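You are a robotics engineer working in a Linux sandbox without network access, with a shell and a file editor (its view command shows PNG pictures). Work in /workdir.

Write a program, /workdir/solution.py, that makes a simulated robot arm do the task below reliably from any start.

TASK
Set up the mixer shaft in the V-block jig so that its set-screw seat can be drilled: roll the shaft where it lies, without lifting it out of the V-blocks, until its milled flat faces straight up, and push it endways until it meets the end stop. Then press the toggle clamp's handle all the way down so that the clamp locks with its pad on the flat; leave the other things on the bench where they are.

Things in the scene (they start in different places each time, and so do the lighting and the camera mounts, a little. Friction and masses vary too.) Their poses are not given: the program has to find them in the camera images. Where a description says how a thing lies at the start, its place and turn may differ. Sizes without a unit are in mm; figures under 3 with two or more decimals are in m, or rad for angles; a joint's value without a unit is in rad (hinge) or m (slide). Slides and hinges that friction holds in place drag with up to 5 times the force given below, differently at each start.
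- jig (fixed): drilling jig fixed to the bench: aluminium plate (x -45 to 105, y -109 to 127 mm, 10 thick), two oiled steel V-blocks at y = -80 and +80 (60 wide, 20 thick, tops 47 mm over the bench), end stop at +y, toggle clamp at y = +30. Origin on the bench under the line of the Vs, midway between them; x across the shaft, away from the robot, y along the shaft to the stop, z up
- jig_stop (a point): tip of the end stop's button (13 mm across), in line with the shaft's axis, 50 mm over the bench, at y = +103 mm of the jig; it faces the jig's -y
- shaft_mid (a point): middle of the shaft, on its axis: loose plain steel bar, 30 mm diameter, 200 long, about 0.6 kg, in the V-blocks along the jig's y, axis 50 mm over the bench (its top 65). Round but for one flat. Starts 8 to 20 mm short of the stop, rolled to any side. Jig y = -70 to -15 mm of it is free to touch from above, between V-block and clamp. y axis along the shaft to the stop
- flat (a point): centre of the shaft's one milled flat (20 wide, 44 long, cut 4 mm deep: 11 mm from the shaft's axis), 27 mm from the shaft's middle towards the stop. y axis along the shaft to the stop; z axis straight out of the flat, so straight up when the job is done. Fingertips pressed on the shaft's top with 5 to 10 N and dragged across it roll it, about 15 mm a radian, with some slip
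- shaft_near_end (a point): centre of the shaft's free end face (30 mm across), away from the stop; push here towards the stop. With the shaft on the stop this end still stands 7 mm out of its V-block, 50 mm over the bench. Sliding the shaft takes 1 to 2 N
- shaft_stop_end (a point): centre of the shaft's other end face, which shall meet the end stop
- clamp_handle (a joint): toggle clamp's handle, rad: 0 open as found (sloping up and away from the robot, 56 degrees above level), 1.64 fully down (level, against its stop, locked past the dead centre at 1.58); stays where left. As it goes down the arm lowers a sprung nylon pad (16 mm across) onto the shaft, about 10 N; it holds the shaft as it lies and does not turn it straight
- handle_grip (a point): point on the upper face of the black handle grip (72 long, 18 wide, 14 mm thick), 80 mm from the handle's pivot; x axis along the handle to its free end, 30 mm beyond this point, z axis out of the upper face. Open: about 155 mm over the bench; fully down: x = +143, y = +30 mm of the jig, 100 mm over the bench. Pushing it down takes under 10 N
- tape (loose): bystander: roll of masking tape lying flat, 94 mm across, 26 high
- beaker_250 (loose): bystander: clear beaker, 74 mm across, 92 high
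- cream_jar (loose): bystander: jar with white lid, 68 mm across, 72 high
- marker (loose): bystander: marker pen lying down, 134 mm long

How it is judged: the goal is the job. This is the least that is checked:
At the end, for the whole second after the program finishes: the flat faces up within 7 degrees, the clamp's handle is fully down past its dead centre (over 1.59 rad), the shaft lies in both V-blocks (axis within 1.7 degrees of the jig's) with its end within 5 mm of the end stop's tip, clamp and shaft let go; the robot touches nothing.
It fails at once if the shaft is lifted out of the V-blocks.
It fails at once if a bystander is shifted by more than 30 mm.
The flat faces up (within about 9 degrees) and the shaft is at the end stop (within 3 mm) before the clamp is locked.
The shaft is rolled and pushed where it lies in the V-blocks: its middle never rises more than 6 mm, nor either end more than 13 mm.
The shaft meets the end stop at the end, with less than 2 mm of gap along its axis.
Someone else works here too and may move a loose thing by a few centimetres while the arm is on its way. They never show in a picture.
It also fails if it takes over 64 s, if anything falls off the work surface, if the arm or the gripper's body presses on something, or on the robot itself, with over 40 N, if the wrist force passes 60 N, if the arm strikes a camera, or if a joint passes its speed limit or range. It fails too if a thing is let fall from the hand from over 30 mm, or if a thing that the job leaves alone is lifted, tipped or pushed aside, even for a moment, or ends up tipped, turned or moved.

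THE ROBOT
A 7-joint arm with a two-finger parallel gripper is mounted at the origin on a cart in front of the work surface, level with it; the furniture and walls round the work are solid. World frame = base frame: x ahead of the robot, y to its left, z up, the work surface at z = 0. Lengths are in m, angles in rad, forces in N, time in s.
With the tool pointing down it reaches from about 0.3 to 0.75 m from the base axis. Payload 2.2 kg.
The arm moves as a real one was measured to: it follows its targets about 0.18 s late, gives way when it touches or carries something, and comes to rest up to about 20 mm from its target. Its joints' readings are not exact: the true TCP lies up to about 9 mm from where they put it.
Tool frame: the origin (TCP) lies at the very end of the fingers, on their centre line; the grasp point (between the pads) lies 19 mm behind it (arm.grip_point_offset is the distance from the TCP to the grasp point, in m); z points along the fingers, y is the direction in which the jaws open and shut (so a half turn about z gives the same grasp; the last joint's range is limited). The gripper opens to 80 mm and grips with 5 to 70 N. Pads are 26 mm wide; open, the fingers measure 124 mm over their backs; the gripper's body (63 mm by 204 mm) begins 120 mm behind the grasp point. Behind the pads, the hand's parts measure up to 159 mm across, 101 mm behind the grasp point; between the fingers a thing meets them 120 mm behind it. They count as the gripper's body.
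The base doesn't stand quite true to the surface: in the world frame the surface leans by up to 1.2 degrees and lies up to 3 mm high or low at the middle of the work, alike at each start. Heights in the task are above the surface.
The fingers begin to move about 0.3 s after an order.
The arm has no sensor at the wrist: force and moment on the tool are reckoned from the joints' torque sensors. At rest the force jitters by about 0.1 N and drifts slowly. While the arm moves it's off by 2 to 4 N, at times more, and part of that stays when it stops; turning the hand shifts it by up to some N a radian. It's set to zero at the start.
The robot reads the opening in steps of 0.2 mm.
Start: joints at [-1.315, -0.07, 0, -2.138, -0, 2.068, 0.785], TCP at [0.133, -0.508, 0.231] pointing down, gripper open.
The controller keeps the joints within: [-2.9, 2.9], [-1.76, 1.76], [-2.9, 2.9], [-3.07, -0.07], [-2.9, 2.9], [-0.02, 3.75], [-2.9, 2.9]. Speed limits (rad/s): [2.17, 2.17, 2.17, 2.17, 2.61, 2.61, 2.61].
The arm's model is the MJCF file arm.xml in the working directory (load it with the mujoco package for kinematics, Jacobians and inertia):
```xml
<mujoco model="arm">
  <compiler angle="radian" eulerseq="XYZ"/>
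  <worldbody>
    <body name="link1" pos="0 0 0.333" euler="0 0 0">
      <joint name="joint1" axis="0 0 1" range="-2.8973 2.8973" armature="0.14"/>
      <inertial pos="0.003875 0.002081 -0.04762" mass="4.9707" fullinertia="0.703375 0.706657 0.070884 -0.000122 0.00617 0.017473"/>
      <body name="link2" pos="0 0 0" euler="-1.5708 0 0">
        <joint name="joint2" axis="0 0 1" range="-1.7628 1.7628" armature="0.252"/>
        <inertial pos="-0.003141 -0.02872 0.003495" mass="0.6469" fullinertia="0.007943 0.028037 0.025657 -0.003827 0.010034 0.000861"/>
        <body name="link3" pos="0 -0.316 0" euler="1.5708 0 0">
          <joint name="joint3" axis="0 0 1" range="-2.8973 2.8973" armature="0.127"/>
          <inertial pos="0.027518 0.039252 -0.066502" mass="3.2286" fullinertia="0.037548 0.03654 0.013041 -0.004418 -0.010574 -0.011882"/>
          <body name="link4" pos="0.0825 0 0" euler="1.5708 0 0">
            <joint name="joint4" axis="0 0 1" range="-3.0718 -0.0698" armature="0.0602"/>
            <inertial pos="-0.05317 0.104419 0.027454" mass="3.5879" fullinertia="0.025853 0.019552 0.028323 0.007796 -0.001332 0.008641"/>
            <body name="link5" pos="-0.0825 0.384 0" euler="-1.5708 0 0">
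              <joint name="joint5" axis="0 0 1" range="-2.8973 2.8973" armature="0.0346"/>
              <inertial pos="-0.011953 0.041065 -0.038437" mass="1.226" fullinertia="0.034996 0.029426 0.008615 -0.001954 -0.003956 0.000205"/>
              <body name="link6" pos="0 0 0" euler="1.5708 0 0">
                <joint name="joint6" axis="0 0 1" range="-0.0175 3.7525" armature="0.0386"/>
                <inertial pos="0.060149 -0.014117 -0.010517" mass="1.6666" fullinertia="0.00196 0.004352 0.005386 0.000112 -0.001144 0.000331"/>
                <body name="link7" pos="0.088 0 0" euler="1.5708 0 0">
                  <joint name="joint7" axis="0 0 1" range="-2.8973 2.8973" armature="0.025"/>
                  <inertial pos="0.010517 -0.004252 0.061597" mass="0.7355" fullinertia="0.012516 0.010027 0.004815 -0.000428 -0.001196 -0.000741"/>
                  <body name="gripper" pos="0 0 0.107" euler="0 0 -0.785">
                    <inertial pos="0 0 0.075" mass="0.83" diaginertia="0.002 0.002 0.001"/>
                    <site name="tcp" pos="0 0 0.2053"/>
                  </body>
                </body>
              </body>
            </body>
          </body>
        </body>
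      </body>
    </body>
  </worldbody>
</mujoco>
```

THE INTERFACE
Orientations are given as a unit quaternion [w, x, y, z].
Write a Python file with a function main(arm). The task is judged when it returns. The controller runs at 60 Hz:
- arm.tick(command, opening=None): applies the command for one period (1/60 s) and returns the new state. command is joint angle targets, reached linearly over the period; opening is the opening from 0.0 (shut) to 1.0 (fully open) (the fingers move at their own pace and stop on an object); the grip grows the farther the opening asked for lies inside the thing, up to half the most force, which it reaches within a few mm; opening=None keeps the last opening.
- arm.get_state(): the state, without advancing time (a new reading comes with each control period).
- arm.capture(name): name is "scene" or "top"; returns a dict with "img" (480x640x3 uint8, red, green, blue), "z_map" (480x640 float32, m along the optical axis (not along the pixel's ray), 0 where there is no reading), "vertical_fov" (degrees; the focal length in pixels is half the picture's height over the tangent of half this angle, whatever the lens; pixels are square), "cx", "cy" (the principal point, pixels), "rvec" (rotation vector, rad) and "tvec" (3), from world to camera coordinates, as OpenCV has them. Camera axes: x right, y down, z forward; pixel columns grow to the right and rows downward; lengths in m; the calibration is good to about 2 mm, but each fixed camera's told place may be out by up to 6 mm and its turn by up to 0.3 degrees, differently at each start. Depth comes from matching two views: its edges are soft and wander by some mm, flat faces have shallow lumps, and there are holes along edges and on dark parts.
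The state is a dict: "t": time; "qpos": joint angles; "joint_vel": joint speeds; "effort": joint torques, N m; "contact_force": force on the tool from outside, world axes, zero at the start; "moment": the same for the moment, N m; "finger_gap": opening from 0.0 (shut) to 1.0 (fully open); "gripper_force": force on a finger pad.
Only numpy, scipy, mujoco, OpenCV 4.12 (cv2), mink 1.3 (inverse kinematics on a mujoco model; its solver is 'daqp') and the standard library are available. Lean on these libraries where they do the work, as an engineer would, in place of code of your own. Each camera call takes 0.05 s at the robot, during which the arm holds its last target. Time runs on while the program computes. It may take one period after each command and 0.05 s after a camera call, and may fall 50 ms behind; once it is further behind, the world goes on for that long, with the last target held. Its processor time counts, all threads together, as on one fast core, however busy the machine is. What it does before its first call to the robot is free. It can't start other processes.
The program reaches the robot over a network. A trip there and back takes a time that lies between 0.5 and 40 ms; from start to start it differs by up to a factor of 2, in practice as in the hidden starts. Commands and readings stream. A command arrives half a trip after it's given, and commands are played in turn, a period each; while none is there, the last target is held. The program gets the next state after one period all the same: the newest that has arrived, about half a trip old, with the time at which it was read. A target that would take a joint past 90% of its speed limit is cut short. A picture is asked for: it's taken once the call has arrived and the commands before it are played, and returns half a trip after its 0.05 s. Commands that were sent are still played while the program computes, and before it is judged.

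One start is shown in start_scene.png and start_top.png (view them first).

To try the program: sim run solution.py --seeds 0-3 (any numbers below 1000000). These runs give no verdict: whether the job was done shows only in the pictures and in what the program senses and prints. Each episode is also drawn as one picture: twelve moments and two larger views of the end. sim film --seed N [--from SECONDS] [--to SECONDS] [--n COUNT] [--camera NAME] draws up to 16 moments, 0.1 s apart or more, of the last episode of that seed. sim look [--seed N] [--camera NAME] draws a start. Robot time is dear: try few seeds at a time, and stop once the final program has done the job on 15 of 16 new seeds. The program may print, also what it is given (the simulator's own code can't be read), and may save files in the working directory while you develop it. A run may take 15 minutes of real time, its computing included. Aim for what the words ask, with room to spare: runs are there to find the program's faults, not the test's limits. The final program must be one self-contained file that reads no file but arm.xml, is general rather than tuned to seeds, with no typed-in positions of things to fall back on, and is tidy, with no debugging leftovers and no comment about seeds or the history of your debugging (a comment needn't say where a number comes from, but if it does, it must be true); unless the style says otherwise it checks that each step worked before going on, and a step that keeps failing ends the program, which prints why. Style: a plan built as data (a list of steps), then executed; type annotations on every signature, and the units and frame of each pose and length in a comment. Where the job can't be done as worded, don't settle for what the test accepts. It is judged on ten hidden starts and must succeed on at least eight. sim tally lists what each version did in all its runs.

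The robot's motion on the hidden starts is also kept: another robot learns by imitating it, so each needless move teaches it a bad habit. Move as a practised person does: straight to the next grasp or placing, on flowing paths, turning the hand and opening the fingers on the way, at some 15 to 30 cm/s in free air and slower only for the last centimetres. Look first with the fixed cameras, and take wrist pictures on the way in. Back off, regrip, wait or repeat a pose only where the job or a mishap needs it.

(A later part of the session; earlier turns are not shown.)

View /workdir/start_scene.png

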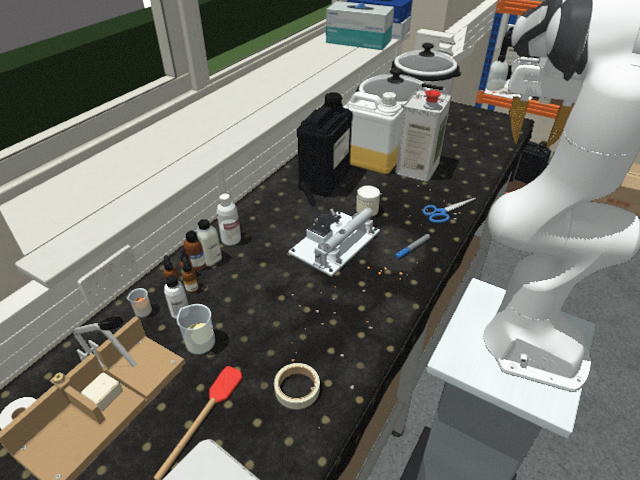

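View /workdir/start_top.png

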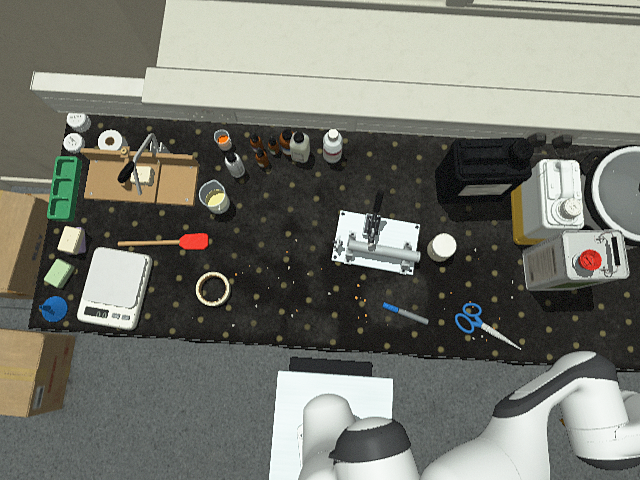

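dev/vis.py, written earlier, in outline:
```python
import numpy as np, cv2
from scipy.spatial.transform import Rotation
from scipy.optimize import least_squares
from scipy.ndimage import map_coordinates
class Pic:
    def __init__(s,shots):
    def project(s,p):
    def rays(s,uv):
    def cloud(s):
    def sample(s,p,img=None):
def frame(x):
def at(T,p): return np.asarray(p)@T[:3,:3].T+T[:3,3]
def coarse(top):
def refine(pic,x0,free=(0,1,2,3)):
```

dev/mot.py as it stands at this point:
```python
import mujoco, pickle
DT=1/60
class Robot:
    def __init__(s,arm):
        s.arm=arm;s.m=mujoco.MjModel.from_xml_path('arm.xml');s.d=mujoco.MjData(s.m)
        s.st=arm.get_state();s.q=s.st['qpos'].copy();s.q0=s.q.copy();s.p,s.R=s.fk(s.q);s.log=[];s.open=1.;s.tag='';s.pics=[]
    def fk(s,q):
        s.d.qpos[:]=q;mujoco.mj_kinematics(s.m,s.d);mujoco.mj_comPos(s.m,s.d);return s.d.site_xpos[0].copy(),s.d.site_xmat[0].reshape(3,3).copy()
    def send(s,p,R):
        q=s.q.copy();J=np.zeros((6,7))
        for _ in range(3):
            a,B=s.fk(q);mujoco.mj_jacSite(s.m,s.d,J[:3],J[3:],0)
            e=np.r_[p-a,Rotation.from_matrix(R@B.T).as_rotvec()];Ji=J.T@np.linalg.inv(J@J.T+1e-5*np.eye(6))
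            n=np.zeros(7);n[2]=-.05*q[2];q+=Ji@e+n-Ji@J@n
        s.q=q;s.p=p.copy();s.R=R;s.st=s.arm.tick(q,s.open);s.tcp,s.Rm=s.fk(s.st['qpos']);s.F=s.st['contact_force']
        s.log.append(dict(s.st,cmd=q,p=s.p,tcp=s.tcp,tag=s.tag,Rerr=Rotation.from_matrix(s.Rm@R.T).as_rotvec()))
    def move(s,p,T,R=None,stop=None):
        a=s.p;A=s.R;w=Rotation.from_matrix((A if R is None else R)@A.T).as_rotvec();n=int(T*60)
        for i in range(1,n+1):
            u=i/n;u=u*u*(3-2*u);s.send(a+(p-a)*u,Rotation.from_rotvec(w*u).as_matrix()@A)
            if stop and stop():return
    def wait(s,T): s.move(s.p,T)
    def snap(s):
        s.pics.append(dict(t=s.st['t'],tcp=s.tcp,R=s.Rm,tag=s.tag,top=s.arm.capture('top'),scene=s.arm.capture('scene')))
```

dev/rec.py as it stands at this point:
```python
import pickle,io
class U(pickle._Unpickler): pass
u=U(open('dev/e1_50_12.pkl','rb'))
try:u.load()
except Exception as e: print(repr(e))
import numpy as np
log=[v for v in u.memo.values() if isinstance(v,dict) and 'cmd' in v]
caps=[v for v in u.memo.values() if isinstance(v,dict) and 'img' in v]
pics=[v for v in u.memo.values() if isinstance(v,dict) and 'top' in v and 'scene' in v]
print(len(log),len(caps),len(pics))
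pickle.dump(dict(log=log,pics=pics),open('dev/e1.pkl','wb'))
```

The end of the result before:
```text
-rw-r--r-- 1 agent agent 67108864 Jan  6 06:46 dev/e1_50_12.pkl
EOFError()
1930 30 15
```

```bash
cd /workdir; cat > dev/plot.py <<'E'
import numpy as np,cv2
def plot(t,groups,fn,W=1800,H=230,tags=None):
    out=[]
    for name,Y in groups:
        Y=np.asarray(Y).reshape(len(t),-1);im=np.full((H,W,3),255,'u1');lo,hi=Y.min(),Y.max()+1e-9
        X=(t-t[0])/(t[-1]-t[0])*(W-70)+60;f=lambda y:H-10-(y-lo)/(hi-lo)*(H-25)
        st=10**np.floor(np.log10((hi-lo)/3));st*=1 if (hi-lo)/st<8 else 2 if (hi-lo)/st<16 else 5
        for v in np.arange(np.ceil(lo/st)*st,hi,st): cv2.line(im,(60,int(f(v))),(W,int(f(v))),(225,)*3);cv2.putText(im,f'{v:.3g}',(2,int(f(v))+4),0,.4,(0,0,0))
        for s in np.arange(np.ceil(t[0]),t[-1]): x=int(np.interp(s,t,X));cv2.line(im,(x,0),(x,H),(225,)*3);cv2.putText(im,f'{s:.0f}',(x,H-2),0,.4,(0,0,0))
        for k in range(Y.shape[1]): cv2.polylines(im,[np.c_[X,f(Y[:,k])].astype('i4')],False,[(0,0,255),(0,160,0),(255,0,0),(150,150,255),(130,220,130),(255,170,130)][k%6],1,cv2.LINE_AA)
        cv2.putText(im,name,(70,14),0,.5,(0,0,0));out.append(im)
    cv2.imwrite(fn,np.vstack(out))
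E
cat > dev/v4.py <<'E'
from vis import *
from plot import plot
import pickle
d=pickle.load(open('dev/e1.pkl','rb'));P=d['pics'];L=d['log']
x,_=coarse(Pic([P[0]['top']]));xs=refine(Pic([P[0]['scene']]),x)[0];T=frame(xs)
A=[];B=[]
for p in P:
    s=Pic([p['scene']]);u,v=s.project(at(T,[0,0,.06])).astype(int)
    a=cv2.resize(np.clip(s.rgb[v-32:v+28,u-32:u+32,::-1]*1.3,0,255).astype('u1'),None,fx=6,fy=6,interpolation=2)
    w=s.project(p['tcp']);cv2.circle(a,((w-[u-32,v-32]+.5)*6).astype(int),2,(0,0,255));cv2.putText(a,f"{p['tag']} {p['t']:.1f}",(5,15),0,.5,(0,255,255));A.append(a)
cv2.imwrite('dev/u.png',np.vstack([np.hstack(A[i:i+5]) for i in (0,5,10)]))
L=[l for l in L if 2.5<l['t']<18];g=lambda k:np.array([l[k] for l in L]);J=lambda p:(p-T[:3,3])@T[:3,:3]*1e3
a,b=J(g('tcp')),J(g('p'))
plot(g('t'),[('x',np.c_[a[:,0],b[:,0]]),('y',np.c_[a[:,1],b[:,1]]),('z',np.clip(np.c_[a[:,2],b[:,2]],0,130)),('F',g('contact_force')@T[:3,:3]),('M',g('moment')@T[:3,:3]),('Rerr',np.degrees(g('Rerr')))],'dev/p.png')
E
python dev/v4.py
```

View /workdir/dev/u.png

View /workdir/dev/p.png

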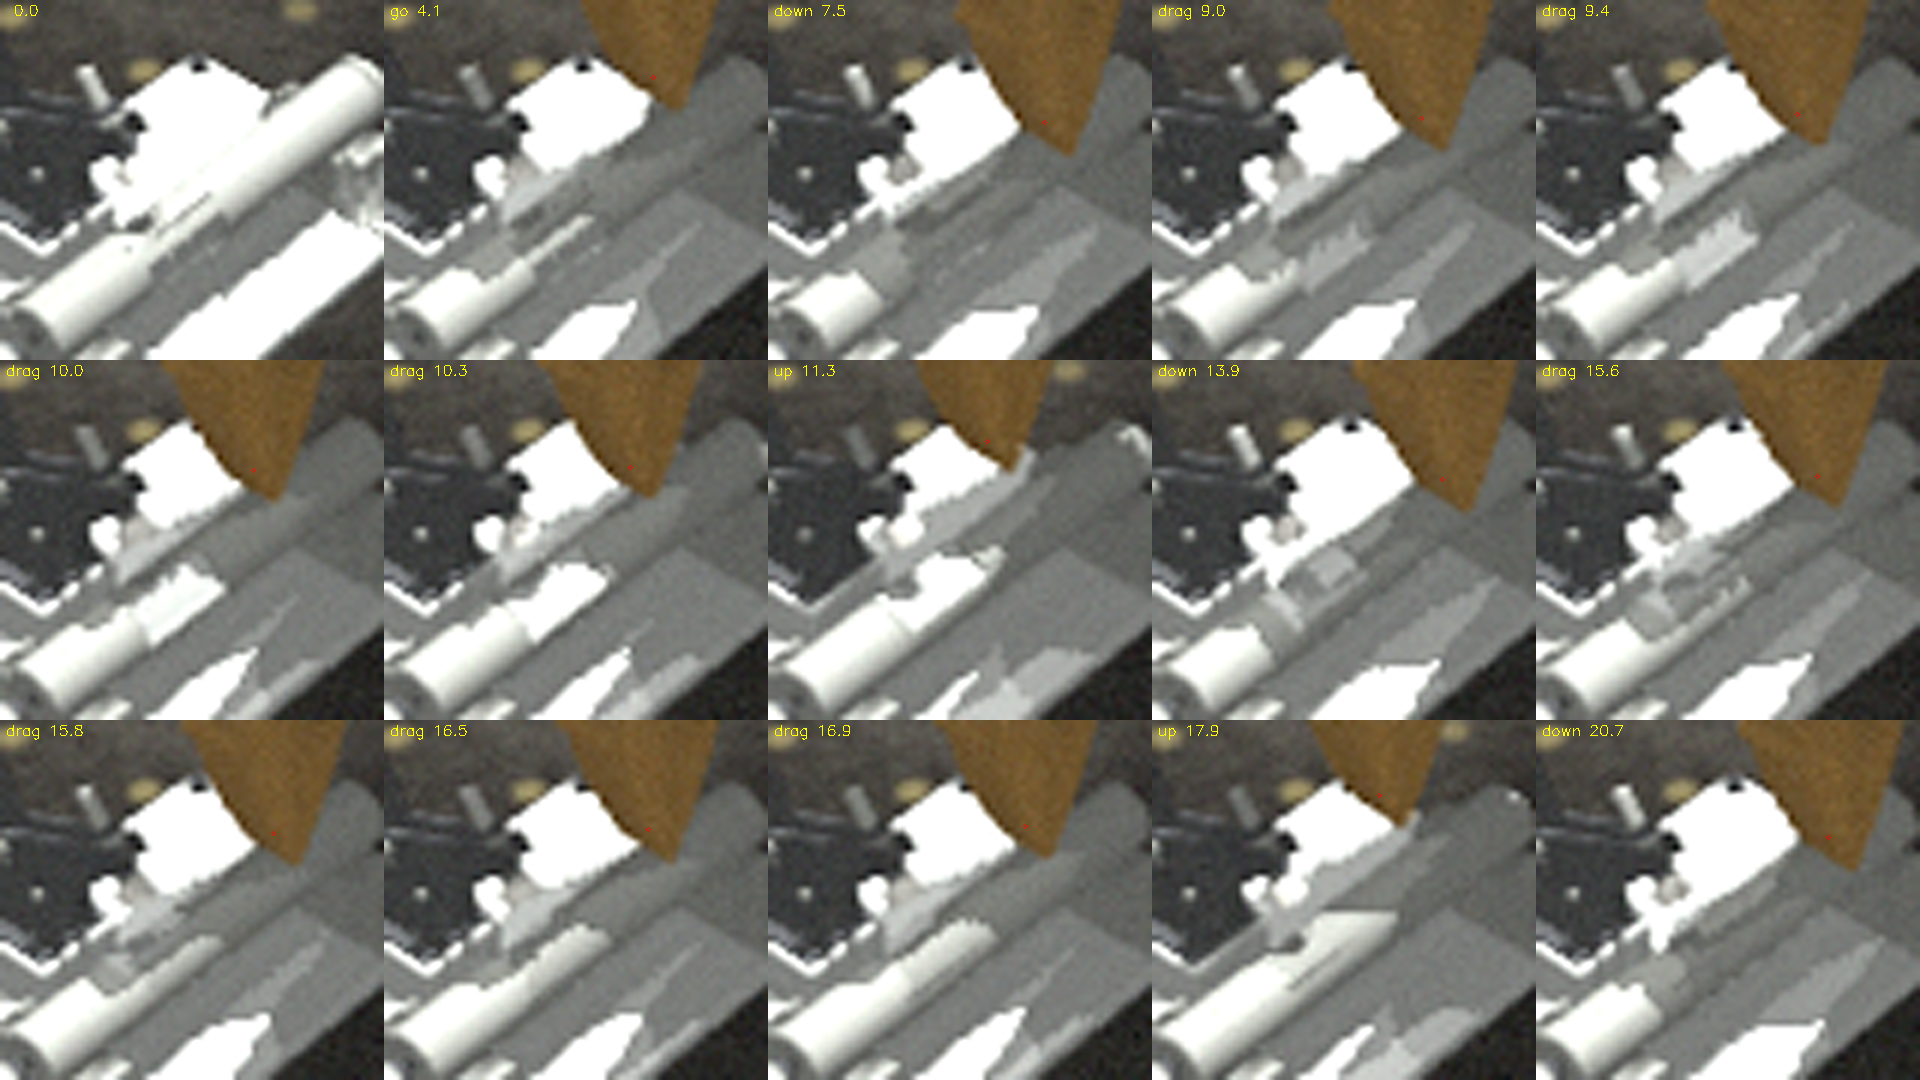

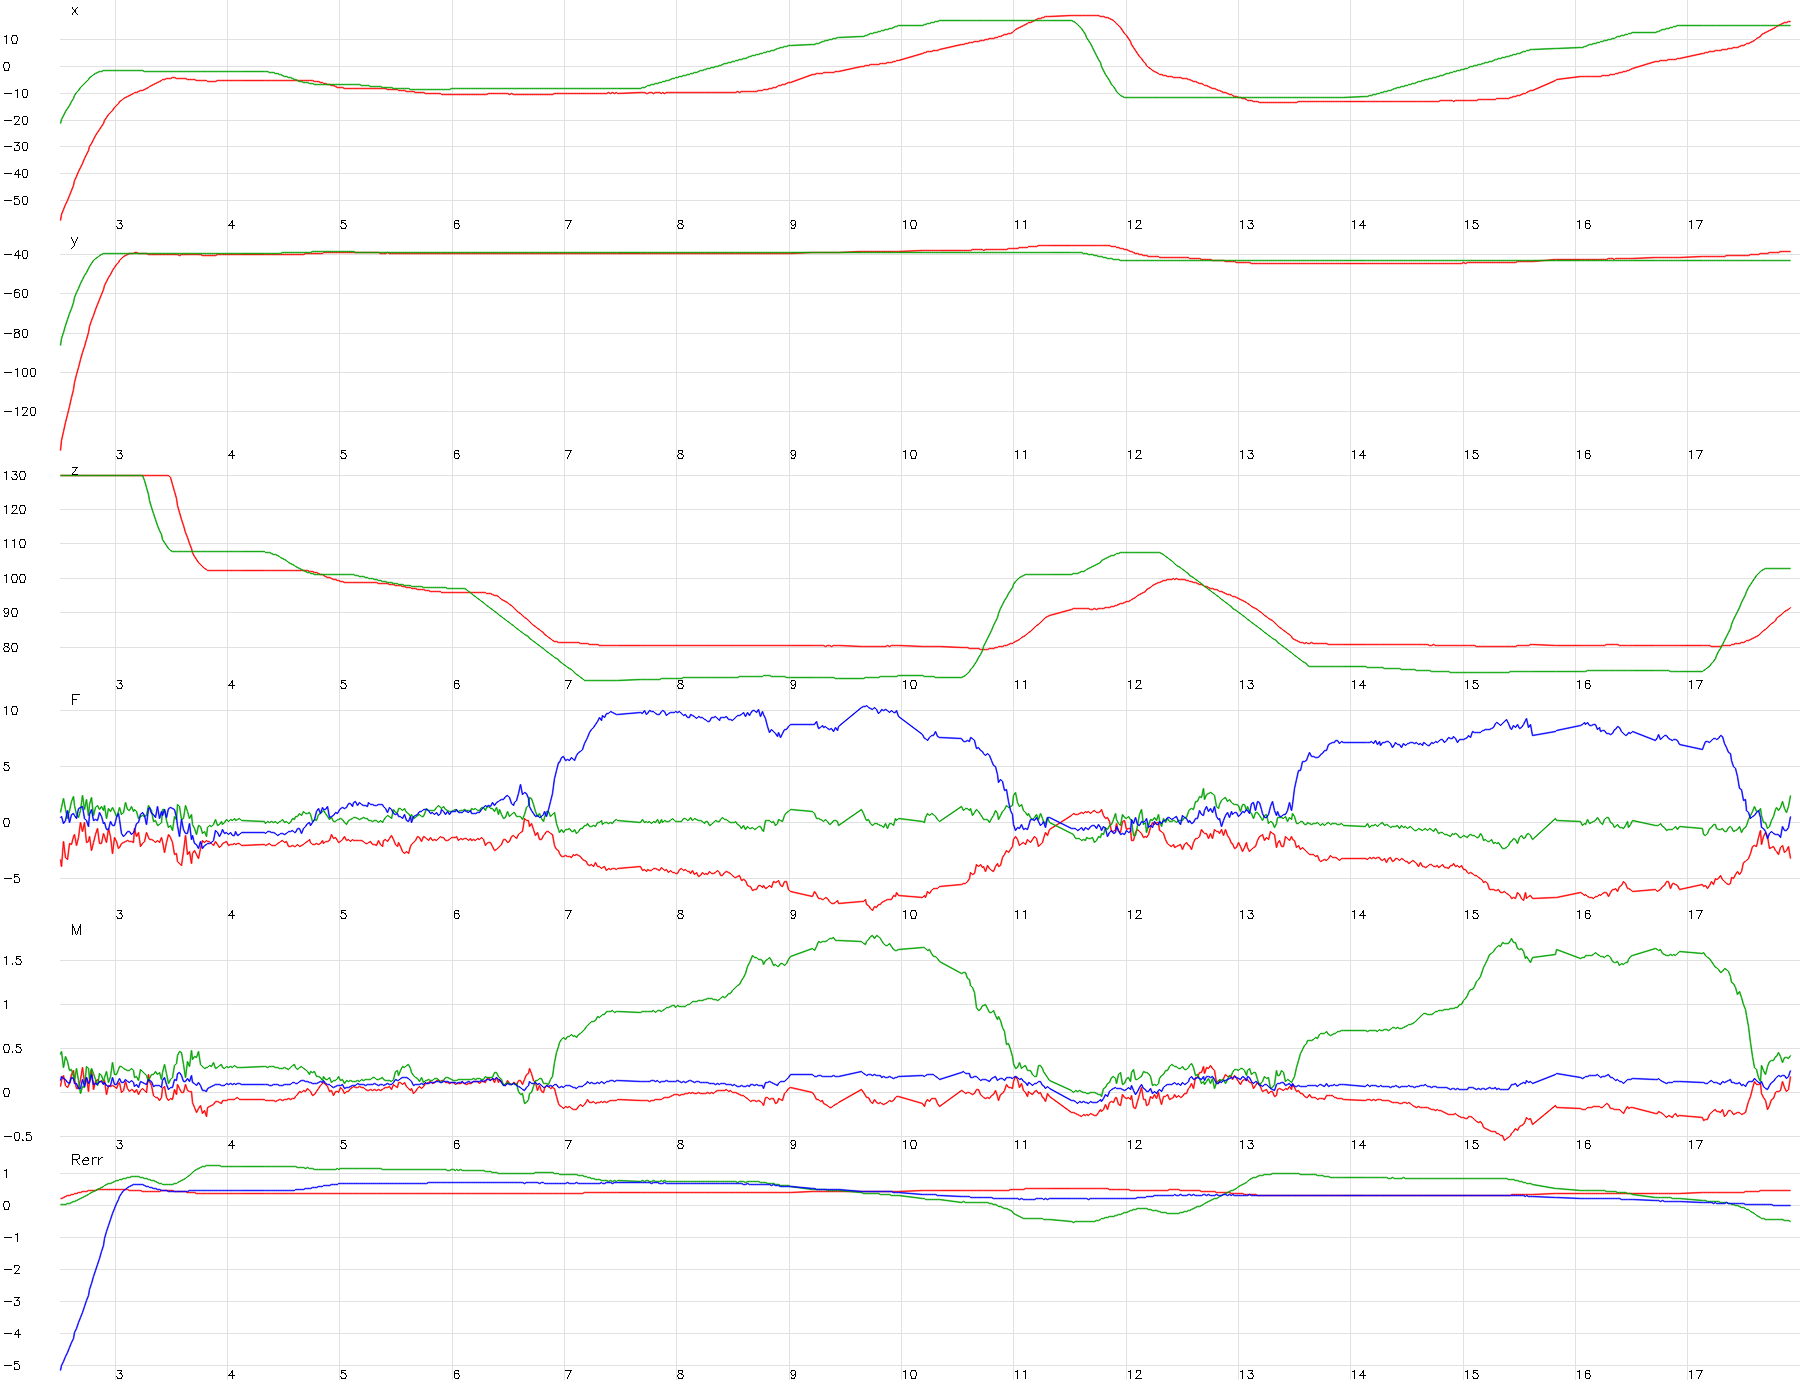

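```bash
cd /workdir; cat > dev/idn.py <<'E'
import numpy as np,pickle,mujoco
from scipy.signal import savgol_filter
np.set_printoptions(precision=3,suppress=True,linewidth=160)
L=pickle.load(open('dev/e1.pkl','rb'))['log'];g=lambda k:np.array([l[k] for l in L])
t,q,qd,qc,eff,F,M=[g(k) for k in('t','qpos','joint_vel','cmd','effort','contact_force','moment')]
print(np.diff(t)[:20],np.unique(np.round(np.diff(t),3)))
m=mujoco.MjModel.from_xml_path('arm.xml');d=mujoco.MjData(m)
Js=[];G=[]
for a in q:
    d.qpos[:]=a;mujoco.mj_forward(m,d);J=np.zeros((6,7));mujoco.mj_jacSite(m,d,J[:3],J[3:],0);Js.append(J);G.append(d.qfrc_bias.copy())
Js=np.array(Js);tau=eff-np.array(G);tau-=tau[0]
Kq=np.diag([40,30,50,25,35,25,10.]);Dq=np.diag([4,6,5,5,3,2,1.])
for nm,Kx in(('750',np.diag([750,750,750,15,15,15.])),('400',np.diag([400,400,400,15,15,15.]))):
  Dx=np.diag([37,37,37,2,2,2.])
  for dl in (0,2,3,4,5,6,8):
    e=np.roll(qc,dl,0)-q;e[:dl]=0
    a=np.einsum('nij,nj->ni',Js.transpose(0,2,1)@Kx@Js+Kq,e);b=np.einsum('nij,nj->ni',Js.transpose(0,2,1)@Dx@Js+Dq,qd)
    o=[]
    for j in (0,1,3,5):
        k=abs(qd[:,j])>.012;k[:10]=0
        A=np.c_[a[:,j]-b[:,j],-qd[:,j],-np.sign(qd[:,j]),np.ones(len(a))][k];c=np.linalg.lstsq(A,tau[k,j],rcond=None)[0];o.append((c,round(float(np.std(A@c-tau[k,j])),2)))
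    print(nm,dl,*o)
from plot import plot
k=t<14
plot(t[k],[(f'j{j+1}',np.c_[(qc-q)[k,j],qd[k,j]*.15].clip(-.03,.03)) for j in range(7)],'dev/p.png',H=190)
E
python dev/idn.py
```

View /workdir/dev/p.png

```text
[0.442 0.017 0.017 0.017 0.017 0.017 0.017 0.017 0.017 0.017 0.017 0.017 0.017 0.017 0.017 0.017 0.017 0.017 0.017 0.017] [0.017 0.2   0.208 0.442]
750 0 (array([ 0.139,  3.021, -0.11 ,  0.11 ]), 0.4) (array([ 0.287,  1.292, -1.358, -0.084]), 1.1) (array([ 0.108,  1.426, -0.73 ,  0.409]), 0.64) (array([ 0.033, -0.211, -0.606,  0.176]), 0.21)
750 2 (array([ 0.182,  3.089, -0.098,  0.098]), 0.39) (array([ 0.436,  0.19 , -1.004,  0.125]), 1.02) (array([ 0.137,  1.57 , -0.684,  0.372]), 0.63) (array([ 0.038, -0.252, -0.599,  0.174]), 0.21)
750 3 (array([ 0.213,  3.079, -0.089,  0.089]), 0.39) (array([ 0.518, -0.408, -0.812,  0.256]), 0.96) (array([ 0.154,  1.588, -0.661,  0.351]), 0.63) (array([ 0.042, -0.274, -0.595,  0.172]), 0.21)
750 4 (array([ 0.253,  3.013, -0.078,  0.078]), 0.39) (array([ 0.599, -0.992, -0.627,  0.4  ]), 0.9) (array([ 0.17 ,  1.539, -0.64 ,  0.332]), 0.63) (array([ 0.046, -0.299, -0.59 ,  0.171]), 0.21)
750 5 (array([ 0.306,  2.859, -0.062,  0.062]), 0.38) (array([ 0.672, -1.512, -0.465,  0.546]), 0.83) (array([ 0.184,  1.395, -0.627,  0.316]), 0.64) (array([ 0.052, -0.327, -0.583,  0.169]), 0.21)
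750 6 (array([ 0.38 ,  2.55 , -0.042,  0.042]), 0.38) (array([ 0.73 , -1.919, -0.342,  0.683]), 0.76) (array([ 0.19 ,  1.128, -0.629,  0.31 ]), 0.64) (array([ 0.059, -0.359, -0.575,  0.166]), 0.21)
750 8 (array([ 0.645,  0.854,  0.026, -0.026]), 0.42) (array([ 0.781, -2.248, -0.26 ,  0.881]), 0.66) (array([ 0.161,  0.263, -0.704,  0.353]), 0.66) (array([ 0.081, -0.444, -0.551,  0.159]), 0.21)
400 0 (array([ 0.261,  2.874, -0.099,  0.099]), 0.38) (array([ 0.834,  1.084, -0.742,  0.313]), 0.83) (array([ 0.154,  0.64 , -0.772,  0.435]), 0.65) (array([ 0.084, -0.066, -0.549,  0.18 ]), 0.21)
400 2 (array([ 0.359,  2.773, -0.078,  0.078]), 0.37) (array([ 0.995,  0.335, -0.496,  0.53 ]), 0.69) (array([ 0.19 ,  0.573, -0.74 ,  0.409]), 0.65) (array([ 0.107, -0.11 , -0.524,  0.179]), 0.21)
400 3 (array([ 0.434,  2.613, -0.061,  0.061]), 0.36) (array([ 1.051,  0.   , -0.415,  0.626]), 0.63) (array([ 0.207,  0.475, -0.727,  0.397]), 0.65) (array([ 0.123, -0.138, -0.506,  0.179]), 0.21)
400 4 (array([ 0.538,  2.31 , -0.038,  0.038]), 0.36) (array([ 1.085, -0.282, -0.372,  0.705]), 0.57) (array([ 0.221,  0.319, -0.719,  0.388]), 0.65) (array([ 0.145, -0.173, -0.482,  0.178]), 0.21)
400 5 (array([ 0.691,  1.752, -0.005,  0.005]), 0.35) (array([ 1.095, -0.497, -0.367,  0.764]), 0.54) (array([ 0.228,  0.1  , -0.721,  0.385]), 0.65) (array([ 0.176, -0.22 , -0.448,  0.176]), 0.21)
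400 6 (array([ 0.927,  0.697,  0.046, -0.046]), 0.35) (array([ 1.084, -0.64 , -0.399,  0.8  ]), 0.52) (array([ 0.22 , -0.168, -0.738,  0.393]), 0.66) (array([ 0.221, -0.289, -0.398,  0.174]), 0.21)
400 8 (array([ 1.785, -5.212,  0.195, -0.195]), 0.55) (array([ 1.01 , -0.717, -0.544,  0.807]), 0.55) (array([ 0.144, -0.651, -0.828,  0.454]), 0.67) (array([ 0.397, -0.581, -0.207,  0.162]), 0.2)
```

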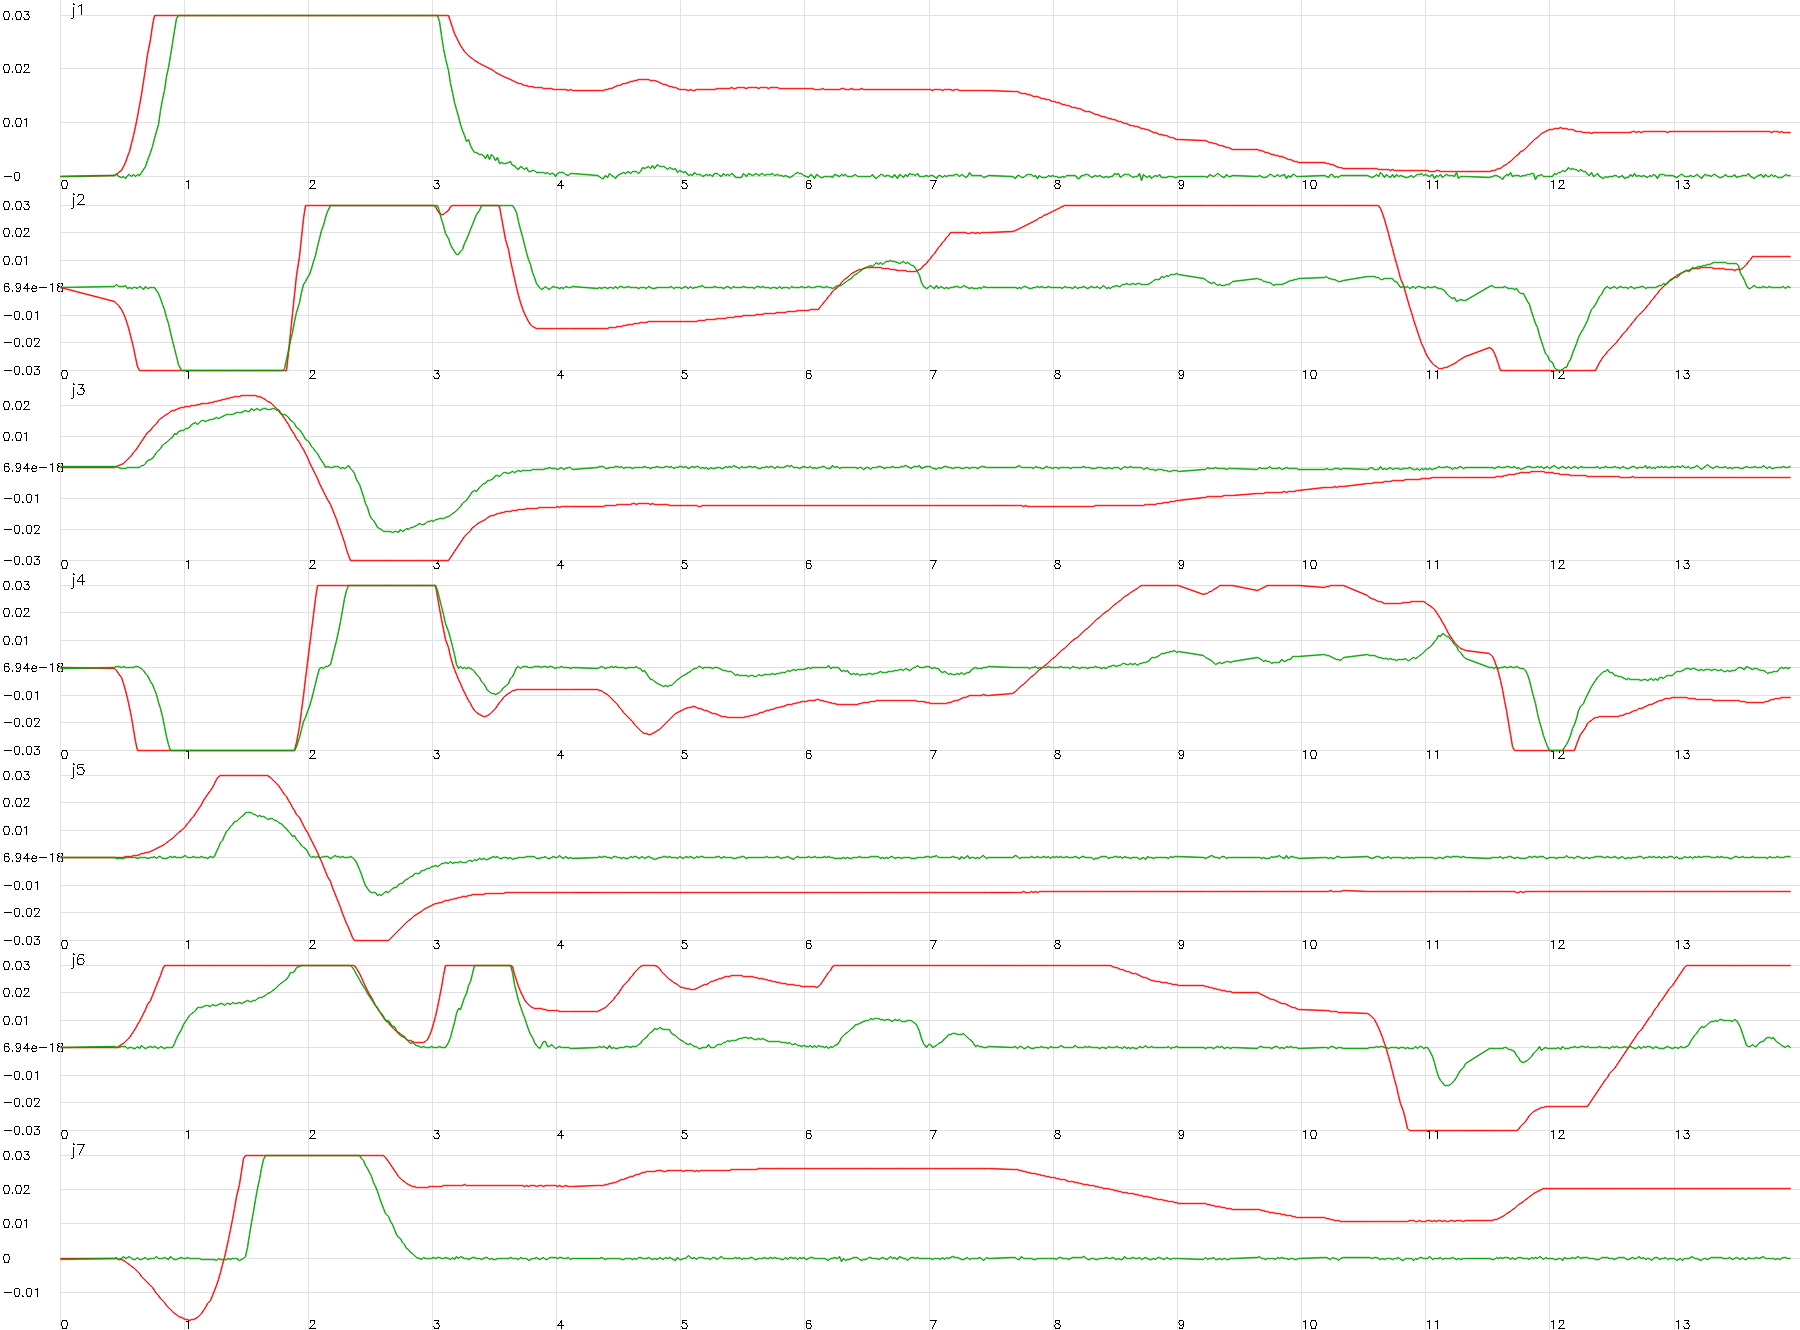

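```bash
cd /workdir; cat > dev/idn2.py <<'E'
import numpy as np,pickle,mujoco
from scipy.optimize import least_squares
from multiprocessing import Pool
np.set_printoptions(precision=3,suppress=True,linewidth=160)
L=pickle.load(open('dev/e1.pkl','rb'))['log'];L=[l for l in L if l['t']<19.5];g=lambda k:np.array([l[k] for l in L])
t,q,qd,qc,F,tcp=[g(k) for k in('t','qpos','joint_vel','cmd','contact_force','tcp')]
Fe=(F-[-1.7,.5,.5])*(F[:,2:]>3.5)
m=mujoco.MjModel.from_xml_path('arm.xml');d=mujoco.MjData(m);h=m.opt.timestep=1/300;m.opt.gravity[:]=0
m.dof_solimp[:,:2]=.99;m.dof_solref[:,0]=.007
ts=np.arange(0,t[-1],h);I=lambda Y,tt,t0=t:np.array([np.interp(tt,t0,y) for y in Y.T]).T
FE=I(Fe,ts);t2=np.c_[t-1/60+1e-6,t].ravel();qc2=np.stack([np.vstack([qc[:1],qc[:-1]]),qc],1).reshape(-1,7)
def sim(p):
    mujoco.mj_resetData(m,d);d.qpos[:]=q[0];m.dof_frictionloss[:]=abs(p[8:15])
    Kx=np.repeat([400*p[0],15*p[1]],3);Dx=np.repeat([37*p[2],2*p[3]],3);Kq=np.array([40,30,50,25,35,25,10.])*p[4];m.dof_damping[:]=np.array([4,6,5,5,3,2,1.])*p[5]
    C=I(qc2,ts-p[6]*.05,t2);J=np.zeros((6,7));Q=[]
    for i in range(len(ts)):
        mujoco.mj_step1(m,d);mujoco.mj_jacSite(m,d,J[:3],J[3:],0);e=C[i]-d.qpos
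        w=Kx*(J@e)-Dx*(J@d.qvel);w[:3]+=FE[i];w[2]-=p[7]
        d.qfrc_applied[:]=J.T@w+Kq*e;mujoco.mj_step2(m,d);Q.append(d.qpos.copy())
    return I(np.array(Q),t,ts)
wt=np.where(F[:,2]>3,.3,1)[:,None]
def res(p): return ((sim(p)-q)*wt).ravel()
if __name__=='__main__':
  p=np.r_[1,1,1,1,1,1,1,1,.8,1,.6,1,.5,.5,.3]
  with Pool(4) as P:
    def jac(p):
        r=P.map(res,[p]+[p+.02*e for e in np.eye(len(p))]);return np.array([(a-r[0])/.02 for a in r[1:]]).T
    r=least_squares(res,p,jac,bounds=(np.r_[np.zeros(7),-5,np.zeros(7)],10),max_nfev=20)
  print(r.x,(sim(r.x)-q).std(0))
E
OMP_NUM_THREADS=1 python dev/idn2.py
```

```text
[0.912 1.039 1.049 0.932 1.233 1.095 2.205 4.656 1.048 1.119 0.594 0.893 0.854 1.11  0.471] [0.002 0.002 0.002 0.003 0.002 0.003 0.002]
```

```bash
cd /workdir; cat > dev/local.py <<'E'
"""Local stand-in (own model, fitted to logs) for tuning the controller."""
import numpy as np,mujoco,collections
from scipy.spatial.transform import Rotation
class Local:
    grip_point_offset=.019
    def __init__(s,jig=(.51,.12,-.16),roll=-1.2,gap=.014,mu=.17,muf=1.,fr=1.,delay=.11,seed=0,load=4.6,tip=.003,w=.013):
        s.rng=np.random.default_rng(seed);x=open('arm.xml').read()
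        fv=' '.join(f'{a*w} {b*t} {.2053-z}' for a in(-1,1) for b in(-1,1) for t,z in((tip,0),(.022,.06),(.022,.13)))
        ang=np.linspace(.7476,2*np.pi-.7476,60);sv=' '.join(f'{.015*np.sin(a)} {y} {.015*np.cos(a)}' for a in ang for y in(.005,.049))
        x=x.replace('<worldbody>',f'<option cone="elliptic" impratio="10" timestep="{1/1200}" integrator="implicitfast"/><default><geom solref=".005 1" solimp=".95 .99 .001"/></default><asset><mesh name="f" vertex="{fv}"/><mesh name="s" vertex="{sv}"/></asset><worldbody>')
        x=x.replace('<site name="tcp"',f'<geom name="fin" type="mesh" mesh="f" friction="{muf}" priority="2"/><site name="tcp"').replace('<body name','<body gravcomp="1" name')
        V=''.join(f'<geom type="box" size=".012 .01 .005" pos="{k*.02*.7071} {y} {.05-.02*.7071}" euler="0 {-k*.7854} 0" friction="{mu}" priority="1"/>' for k in(-1,1) for y in(-.08,.08))
        s.T=np.eye(4);s.T[:3,:3]=Rotation.from_rotvec([0,0,jig[2]]).as_matrix();s.T[:2,3]=jig[:2];c=s.T@[0,.003-gap,.05,1]
        x=x.replace('</worldbody>',f'''<body pos="{jig[0]} {jig[1]} 0" euler="0 0 {jig[2]}">{V}<geom type="sphere" size=".006" pos="0 .109 .05" friction="{mu}" priority="1"/>
        <geom name="pad" type="cylinder" size=".008 .02" pos=".005 .03 .095"/></body>
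        <body name="shaft" pos="{c[0]} {c[1]} {c[2]}" quat="{' '.join(map(str,Rotation.from_euler('ZY',[jig[2],roll]).as_quat(scalar_first=True)))}"><freejoint/><inertial pos="0 0 0" mass=".6" diaginertia=".002 .00007 .002"/>
        <geom type="cylinder" size=".015" fromto="0 -.1 0 0 .005 0"/><geom type="cylinder" size=".015" fromto="0 .049 0 0 .1 0"/><geom type="mesh" mesh="s"/></body></worldbody>''')
        m=s.m=mujoco.MjModel.from_xml_string(x);d=s.d=mujoco.MjData(m)
        m.dof_solimp[:,:2]=.99;m.dof_solref[:,0]=.007;m.dof_frictionloss[:7]=np.array([1.05,1.12,.6,.9,.85,1.1,.47])*fr;m.dof_damping[:7]=np.array([4,6,5,5,3,2,1.])*1.1
        d.qpos[:7]=[-1.315,-.07,0,-2.138,0,2.068,.785];s.c=d.qpos[:7].copy();s.buf=collections.deque([s.c]*int(delay*1200));s.load=load;s.F=np.zeros(3);s.b=np.zeros(3);s.o=1;s.truth=[];mujoco.mj_forward(m,d)
    def get_state(s):
        d=s.d;v=min(1,np.abs(d.qvel[:7]).max()/.05);s.b+=v*(-.05*s.b+s.rng.normal(0,.3,3))
        return dict(t=d.time,qpos=d.qpos[:7]+s.rng.normal(0,3e-5,7),joint_vel=d.qvel[:7]+s.rng.normal(0,2e-3,7),contact_force=s.F+s.b+[-1.5,.5,.3]+s.rng.normal(0,.1+.3*v,3),moment=np.zeros(3),finger_gap=s.o,gripper_force=0.)
    def shaft(s):
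        R=s.T[:3,:3].T@s.d.body('shaft').xmat.reshape(3,3);return np.degrees(np.arctan2(R[0,2],R[2,2])),(s.d.body('shaft').xpos-s.T[:3,3])@s.T[:3,:3]-[0,.003,.05]
    def tick(s,c,o=None):
        m,d=s.m,s.d;J=np.zeros((6,m.nv));Kx=np.repeat([365,15.5],3);Dx=np.repeat([38.8,1.86],3);Kq=np.array([40,30,50,25,35,25,10.])*1.23;F=0
        for i in range(20):
            s.buf.append(s.c+(c-s.c)*(i+1)/20);mujoco.mj_step1(m,d);mujoco.mj_jacSite(m,d,J[:3],J[3:],0);j=J[:,:7];e=s.buf.popleft()-d.qpos[:7]
            w=Kx*(j@e)-Dx*(j@d.qvel[:7]);w[2]-=s.load;d.qfrc_applied[:7]=j.T@w+Kq*e;mujoco.mj_step2(m,d)
            if i%5==0: mujoco.mj_rnePostConstraint(m,d);F=F+d.body('gripper').cfrc_ext[3:]/4
        s.F=F;s.c=np.array(c);s.o=s.o if o is None else o;a,p=s.shaft();s.truth.append(np.r_[d.time,a,p*1e3,F@s.T[:3,:3]]);return s.get_state()
E
cat > dev/mot.py <<'E'
import mujoco, pickle, collections
DT=1/60
KX=np.repeat([380.,15],3);DX=np.repeat([37.,2],3);KQ=np.array([48,36,60,30,42,30,12.]);DQ=np.array([4,6,5,5,3,2,1.]);FR=np.array([1.,1.1,.6,.9,.8,1.,.45])
class Robot:
    """works in the jig frame"""
    def __init__(s,arm):
        s.arm=arm;s.m=mujoco.MjModel.from_xml_path('arm.xml');s.d=mujoco.MjData(s.m)
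        s.st=arm.get_state();s.q=s.st['qpos'].copy();s.log=[];s.open=1.;s.tag='';s.pics=[];s.I=np.zeros(3);s.fric=np.zeros(7);s.f=np.zeros(3);s.qd=np.zeros(7);s.soft=np.ones(3)
    def setframe(s,T):
        s.T=T;s.p,s.R=s.fk(s.q);s.tcp=s.p.copy();s.hist=collections.deque([s.p]*8,8);s.hq=collections.deque([s.q]*8,8)
    def fk(s,q):
        s.d.qpos[:]=q;mujoco.mj_kinematics(s.m,s.d);mujoco.mj_comPos(s.m,s.d);A=s.T[:3,:3].T;return A@(s.d.site_xpos[0]-s.T[:3,3]),A@s.d.site_xmat[0].reshape(3,3)
    def send(s,p,R):
        q=s.q.copy();J=np.zeros((6,7));A=s.T[:3,:3].T
        for _ in range(2):
            a,B=s.fk(q);mujoco.mj_jacSite(s.m,s.d,J[:3],J[3:],0);J=np.vstack([A@J[:3],A@J[3:]])
            e=np.r_[p-a,Rotation.from_matrix(R@B.T).as_rotvec()];Ji=J.T@np.linalg.inv(J@J.T+1e-5*np.eye(6))
            n=np.zeros(7);n[2]=-.02*q[2];q+=Ji@e+n-Ji@J@n
        s.qd+=.5*((q-s.q)/DT-s.qd);s.q=q
        err=(s.hist[0]-s.tcp)*s.soft
        s.I=np.clip(s.I+np.clip(err,-.004,.004)*KI*DT,-8,8)
        want=s.qd+Ji[:,:3]@err*KE
        s.fric+=.35*(np.tanh(want/V0)-s.fric)
        tau=FC*FR*s.fric+DQ*s.qd+J.T@(DX*(J@s.qd))+J[:3].T@(s.I+s.f+KP*np.clip(err,-.01,.01)+[0,0,3.])
        cmd=q+np.linalg.solve(J.T@(KX[:,None]*J)+np.diag(KQ),tau)
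        s.p=p.copy();s.hist.append(s.p);s.R=R;s.st=s.arm.tick(cmd,s.open);s.tcp,s.Rm=s.fk(s.st['qpos']);s.F=A@s.st['contact_force']
        s.log.append(dict(s.st,cmd=cmd,p=s.p,ref=s.hist[0],tcp=s.tcp,F=s.F,tag=s.tag,I=s.I,Rm=s.Rm,Rerr=Rotation.from_matrix(s.Rm@R.T).as_rotvec()))
    def move(s,p,T,R=None,stop=None):
        p=np.array(p,float);a=s.p;A=s.R;w=Rotation.from_matrix((A if R is None else R)@A.T).as_rotvec();n=int(T*60)
        for i in range(1,n+1):
            u=i/n;u=u*u*(3-2*u);s.send(a+(p-a)*u,Rotation.from_rotvec(w*u).as_matrix()@A)
            if stop and stop():return
    def wait(s,T): s.move(s.p,T)
    def snap(s,names=('scene',)):
        if hasattr(s.arm,'capture'): s.pics.append(dict(t=s.st['t'],tcp=getattr(s,'tcp',0),R=getattr(s,'Rm',0),tag=s.tag,**{n:s.arm.capture(n) for n in names}))
KI,KP,KE,V0,FC=1200,150,2,.012,.8
E
cat > dev/t1.py <<'E'
from local import *
from plot import plot
import mot;from mot import *
mot.np=np;mot.Rotation=Rotation
def run(**k):
    a=Local(**k);r=Robot(a);r.setframe(a.T);D=np.diag([1,-1,-1.]);D=Rotation.from_rotvec([.3,0,0]).as_matrix()@D
    r.move([0,-.15,.16],2.5,D);r.move([0,-.14,.12],.6);r.wait(.3);r.move([-.01,-.0,.14],1);r.move([-.01,-.0,.12],.6);r.wait(.5);r.move([.01,-.0,.12],1);r.move([.01,-.0,.13],.3);r.move([-.01,-.0,.13],.5);r.move([-.01,-.0,.12],.4);r.wait(1)
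    g=lambda k:np.array([l[k] for l in r.log]);return g('t'),(g('tcp')-g('ref'))*1e3,g('Rerr')
G=[]
for mot.KI,mot.KP,mot.KE,mot.V0,mot.FC in[(1200,0,0,.012,0),(1200,150,2,.012,.8),(1200,150,0,.012,.8),(1200,300,2,.02,.8),(2000,300,4,.02,.8),(1200,300,4,.012,.7),(800,200,2,.006,.7)]:
    o=[run(**k) for k in(dict(),dict(fr=.7,delay=.13),dict(fr=1.3,delay=.09,jig=(.4,.17,.27)))]
    print(mot.KI,mot.KP,mot.KE,mot.V0,mot.FC,*[np.sqrt((e[t>3]**2).mean(0)).round(2) for t,e,_ in o]);G.append((str((mot.KI,mot.KP,mot.KE,mot.V0,mot.FC)),np.c_[o[0][1],o[1][1]].clip(-6,6)))
plot(o[0][0],G,'dev/p.png',H=180)
E
python dev/t1.py
```

View /workdir/dev/p.png

```text
Traceback (most recent call last):
  File "/workdir/dev/t1.py", line 3, in <module>
    import mot;from mot import *
    ^^^^^^^^^^
  File "/workdir/dev/mot.py", line 3, in <module>
    KX=np.repeat([380.,15],3);DX=np.repeat([37.,2],3);KQ=np.array([48,36,60,30,42,30,12.]);DQ=np.array([4,6,5,5,3,2,1.]);FR=np.array([1.,1.1,.6,.9,.8,1.,.45])
       ^^
NameError: name 'np' is not defined
```

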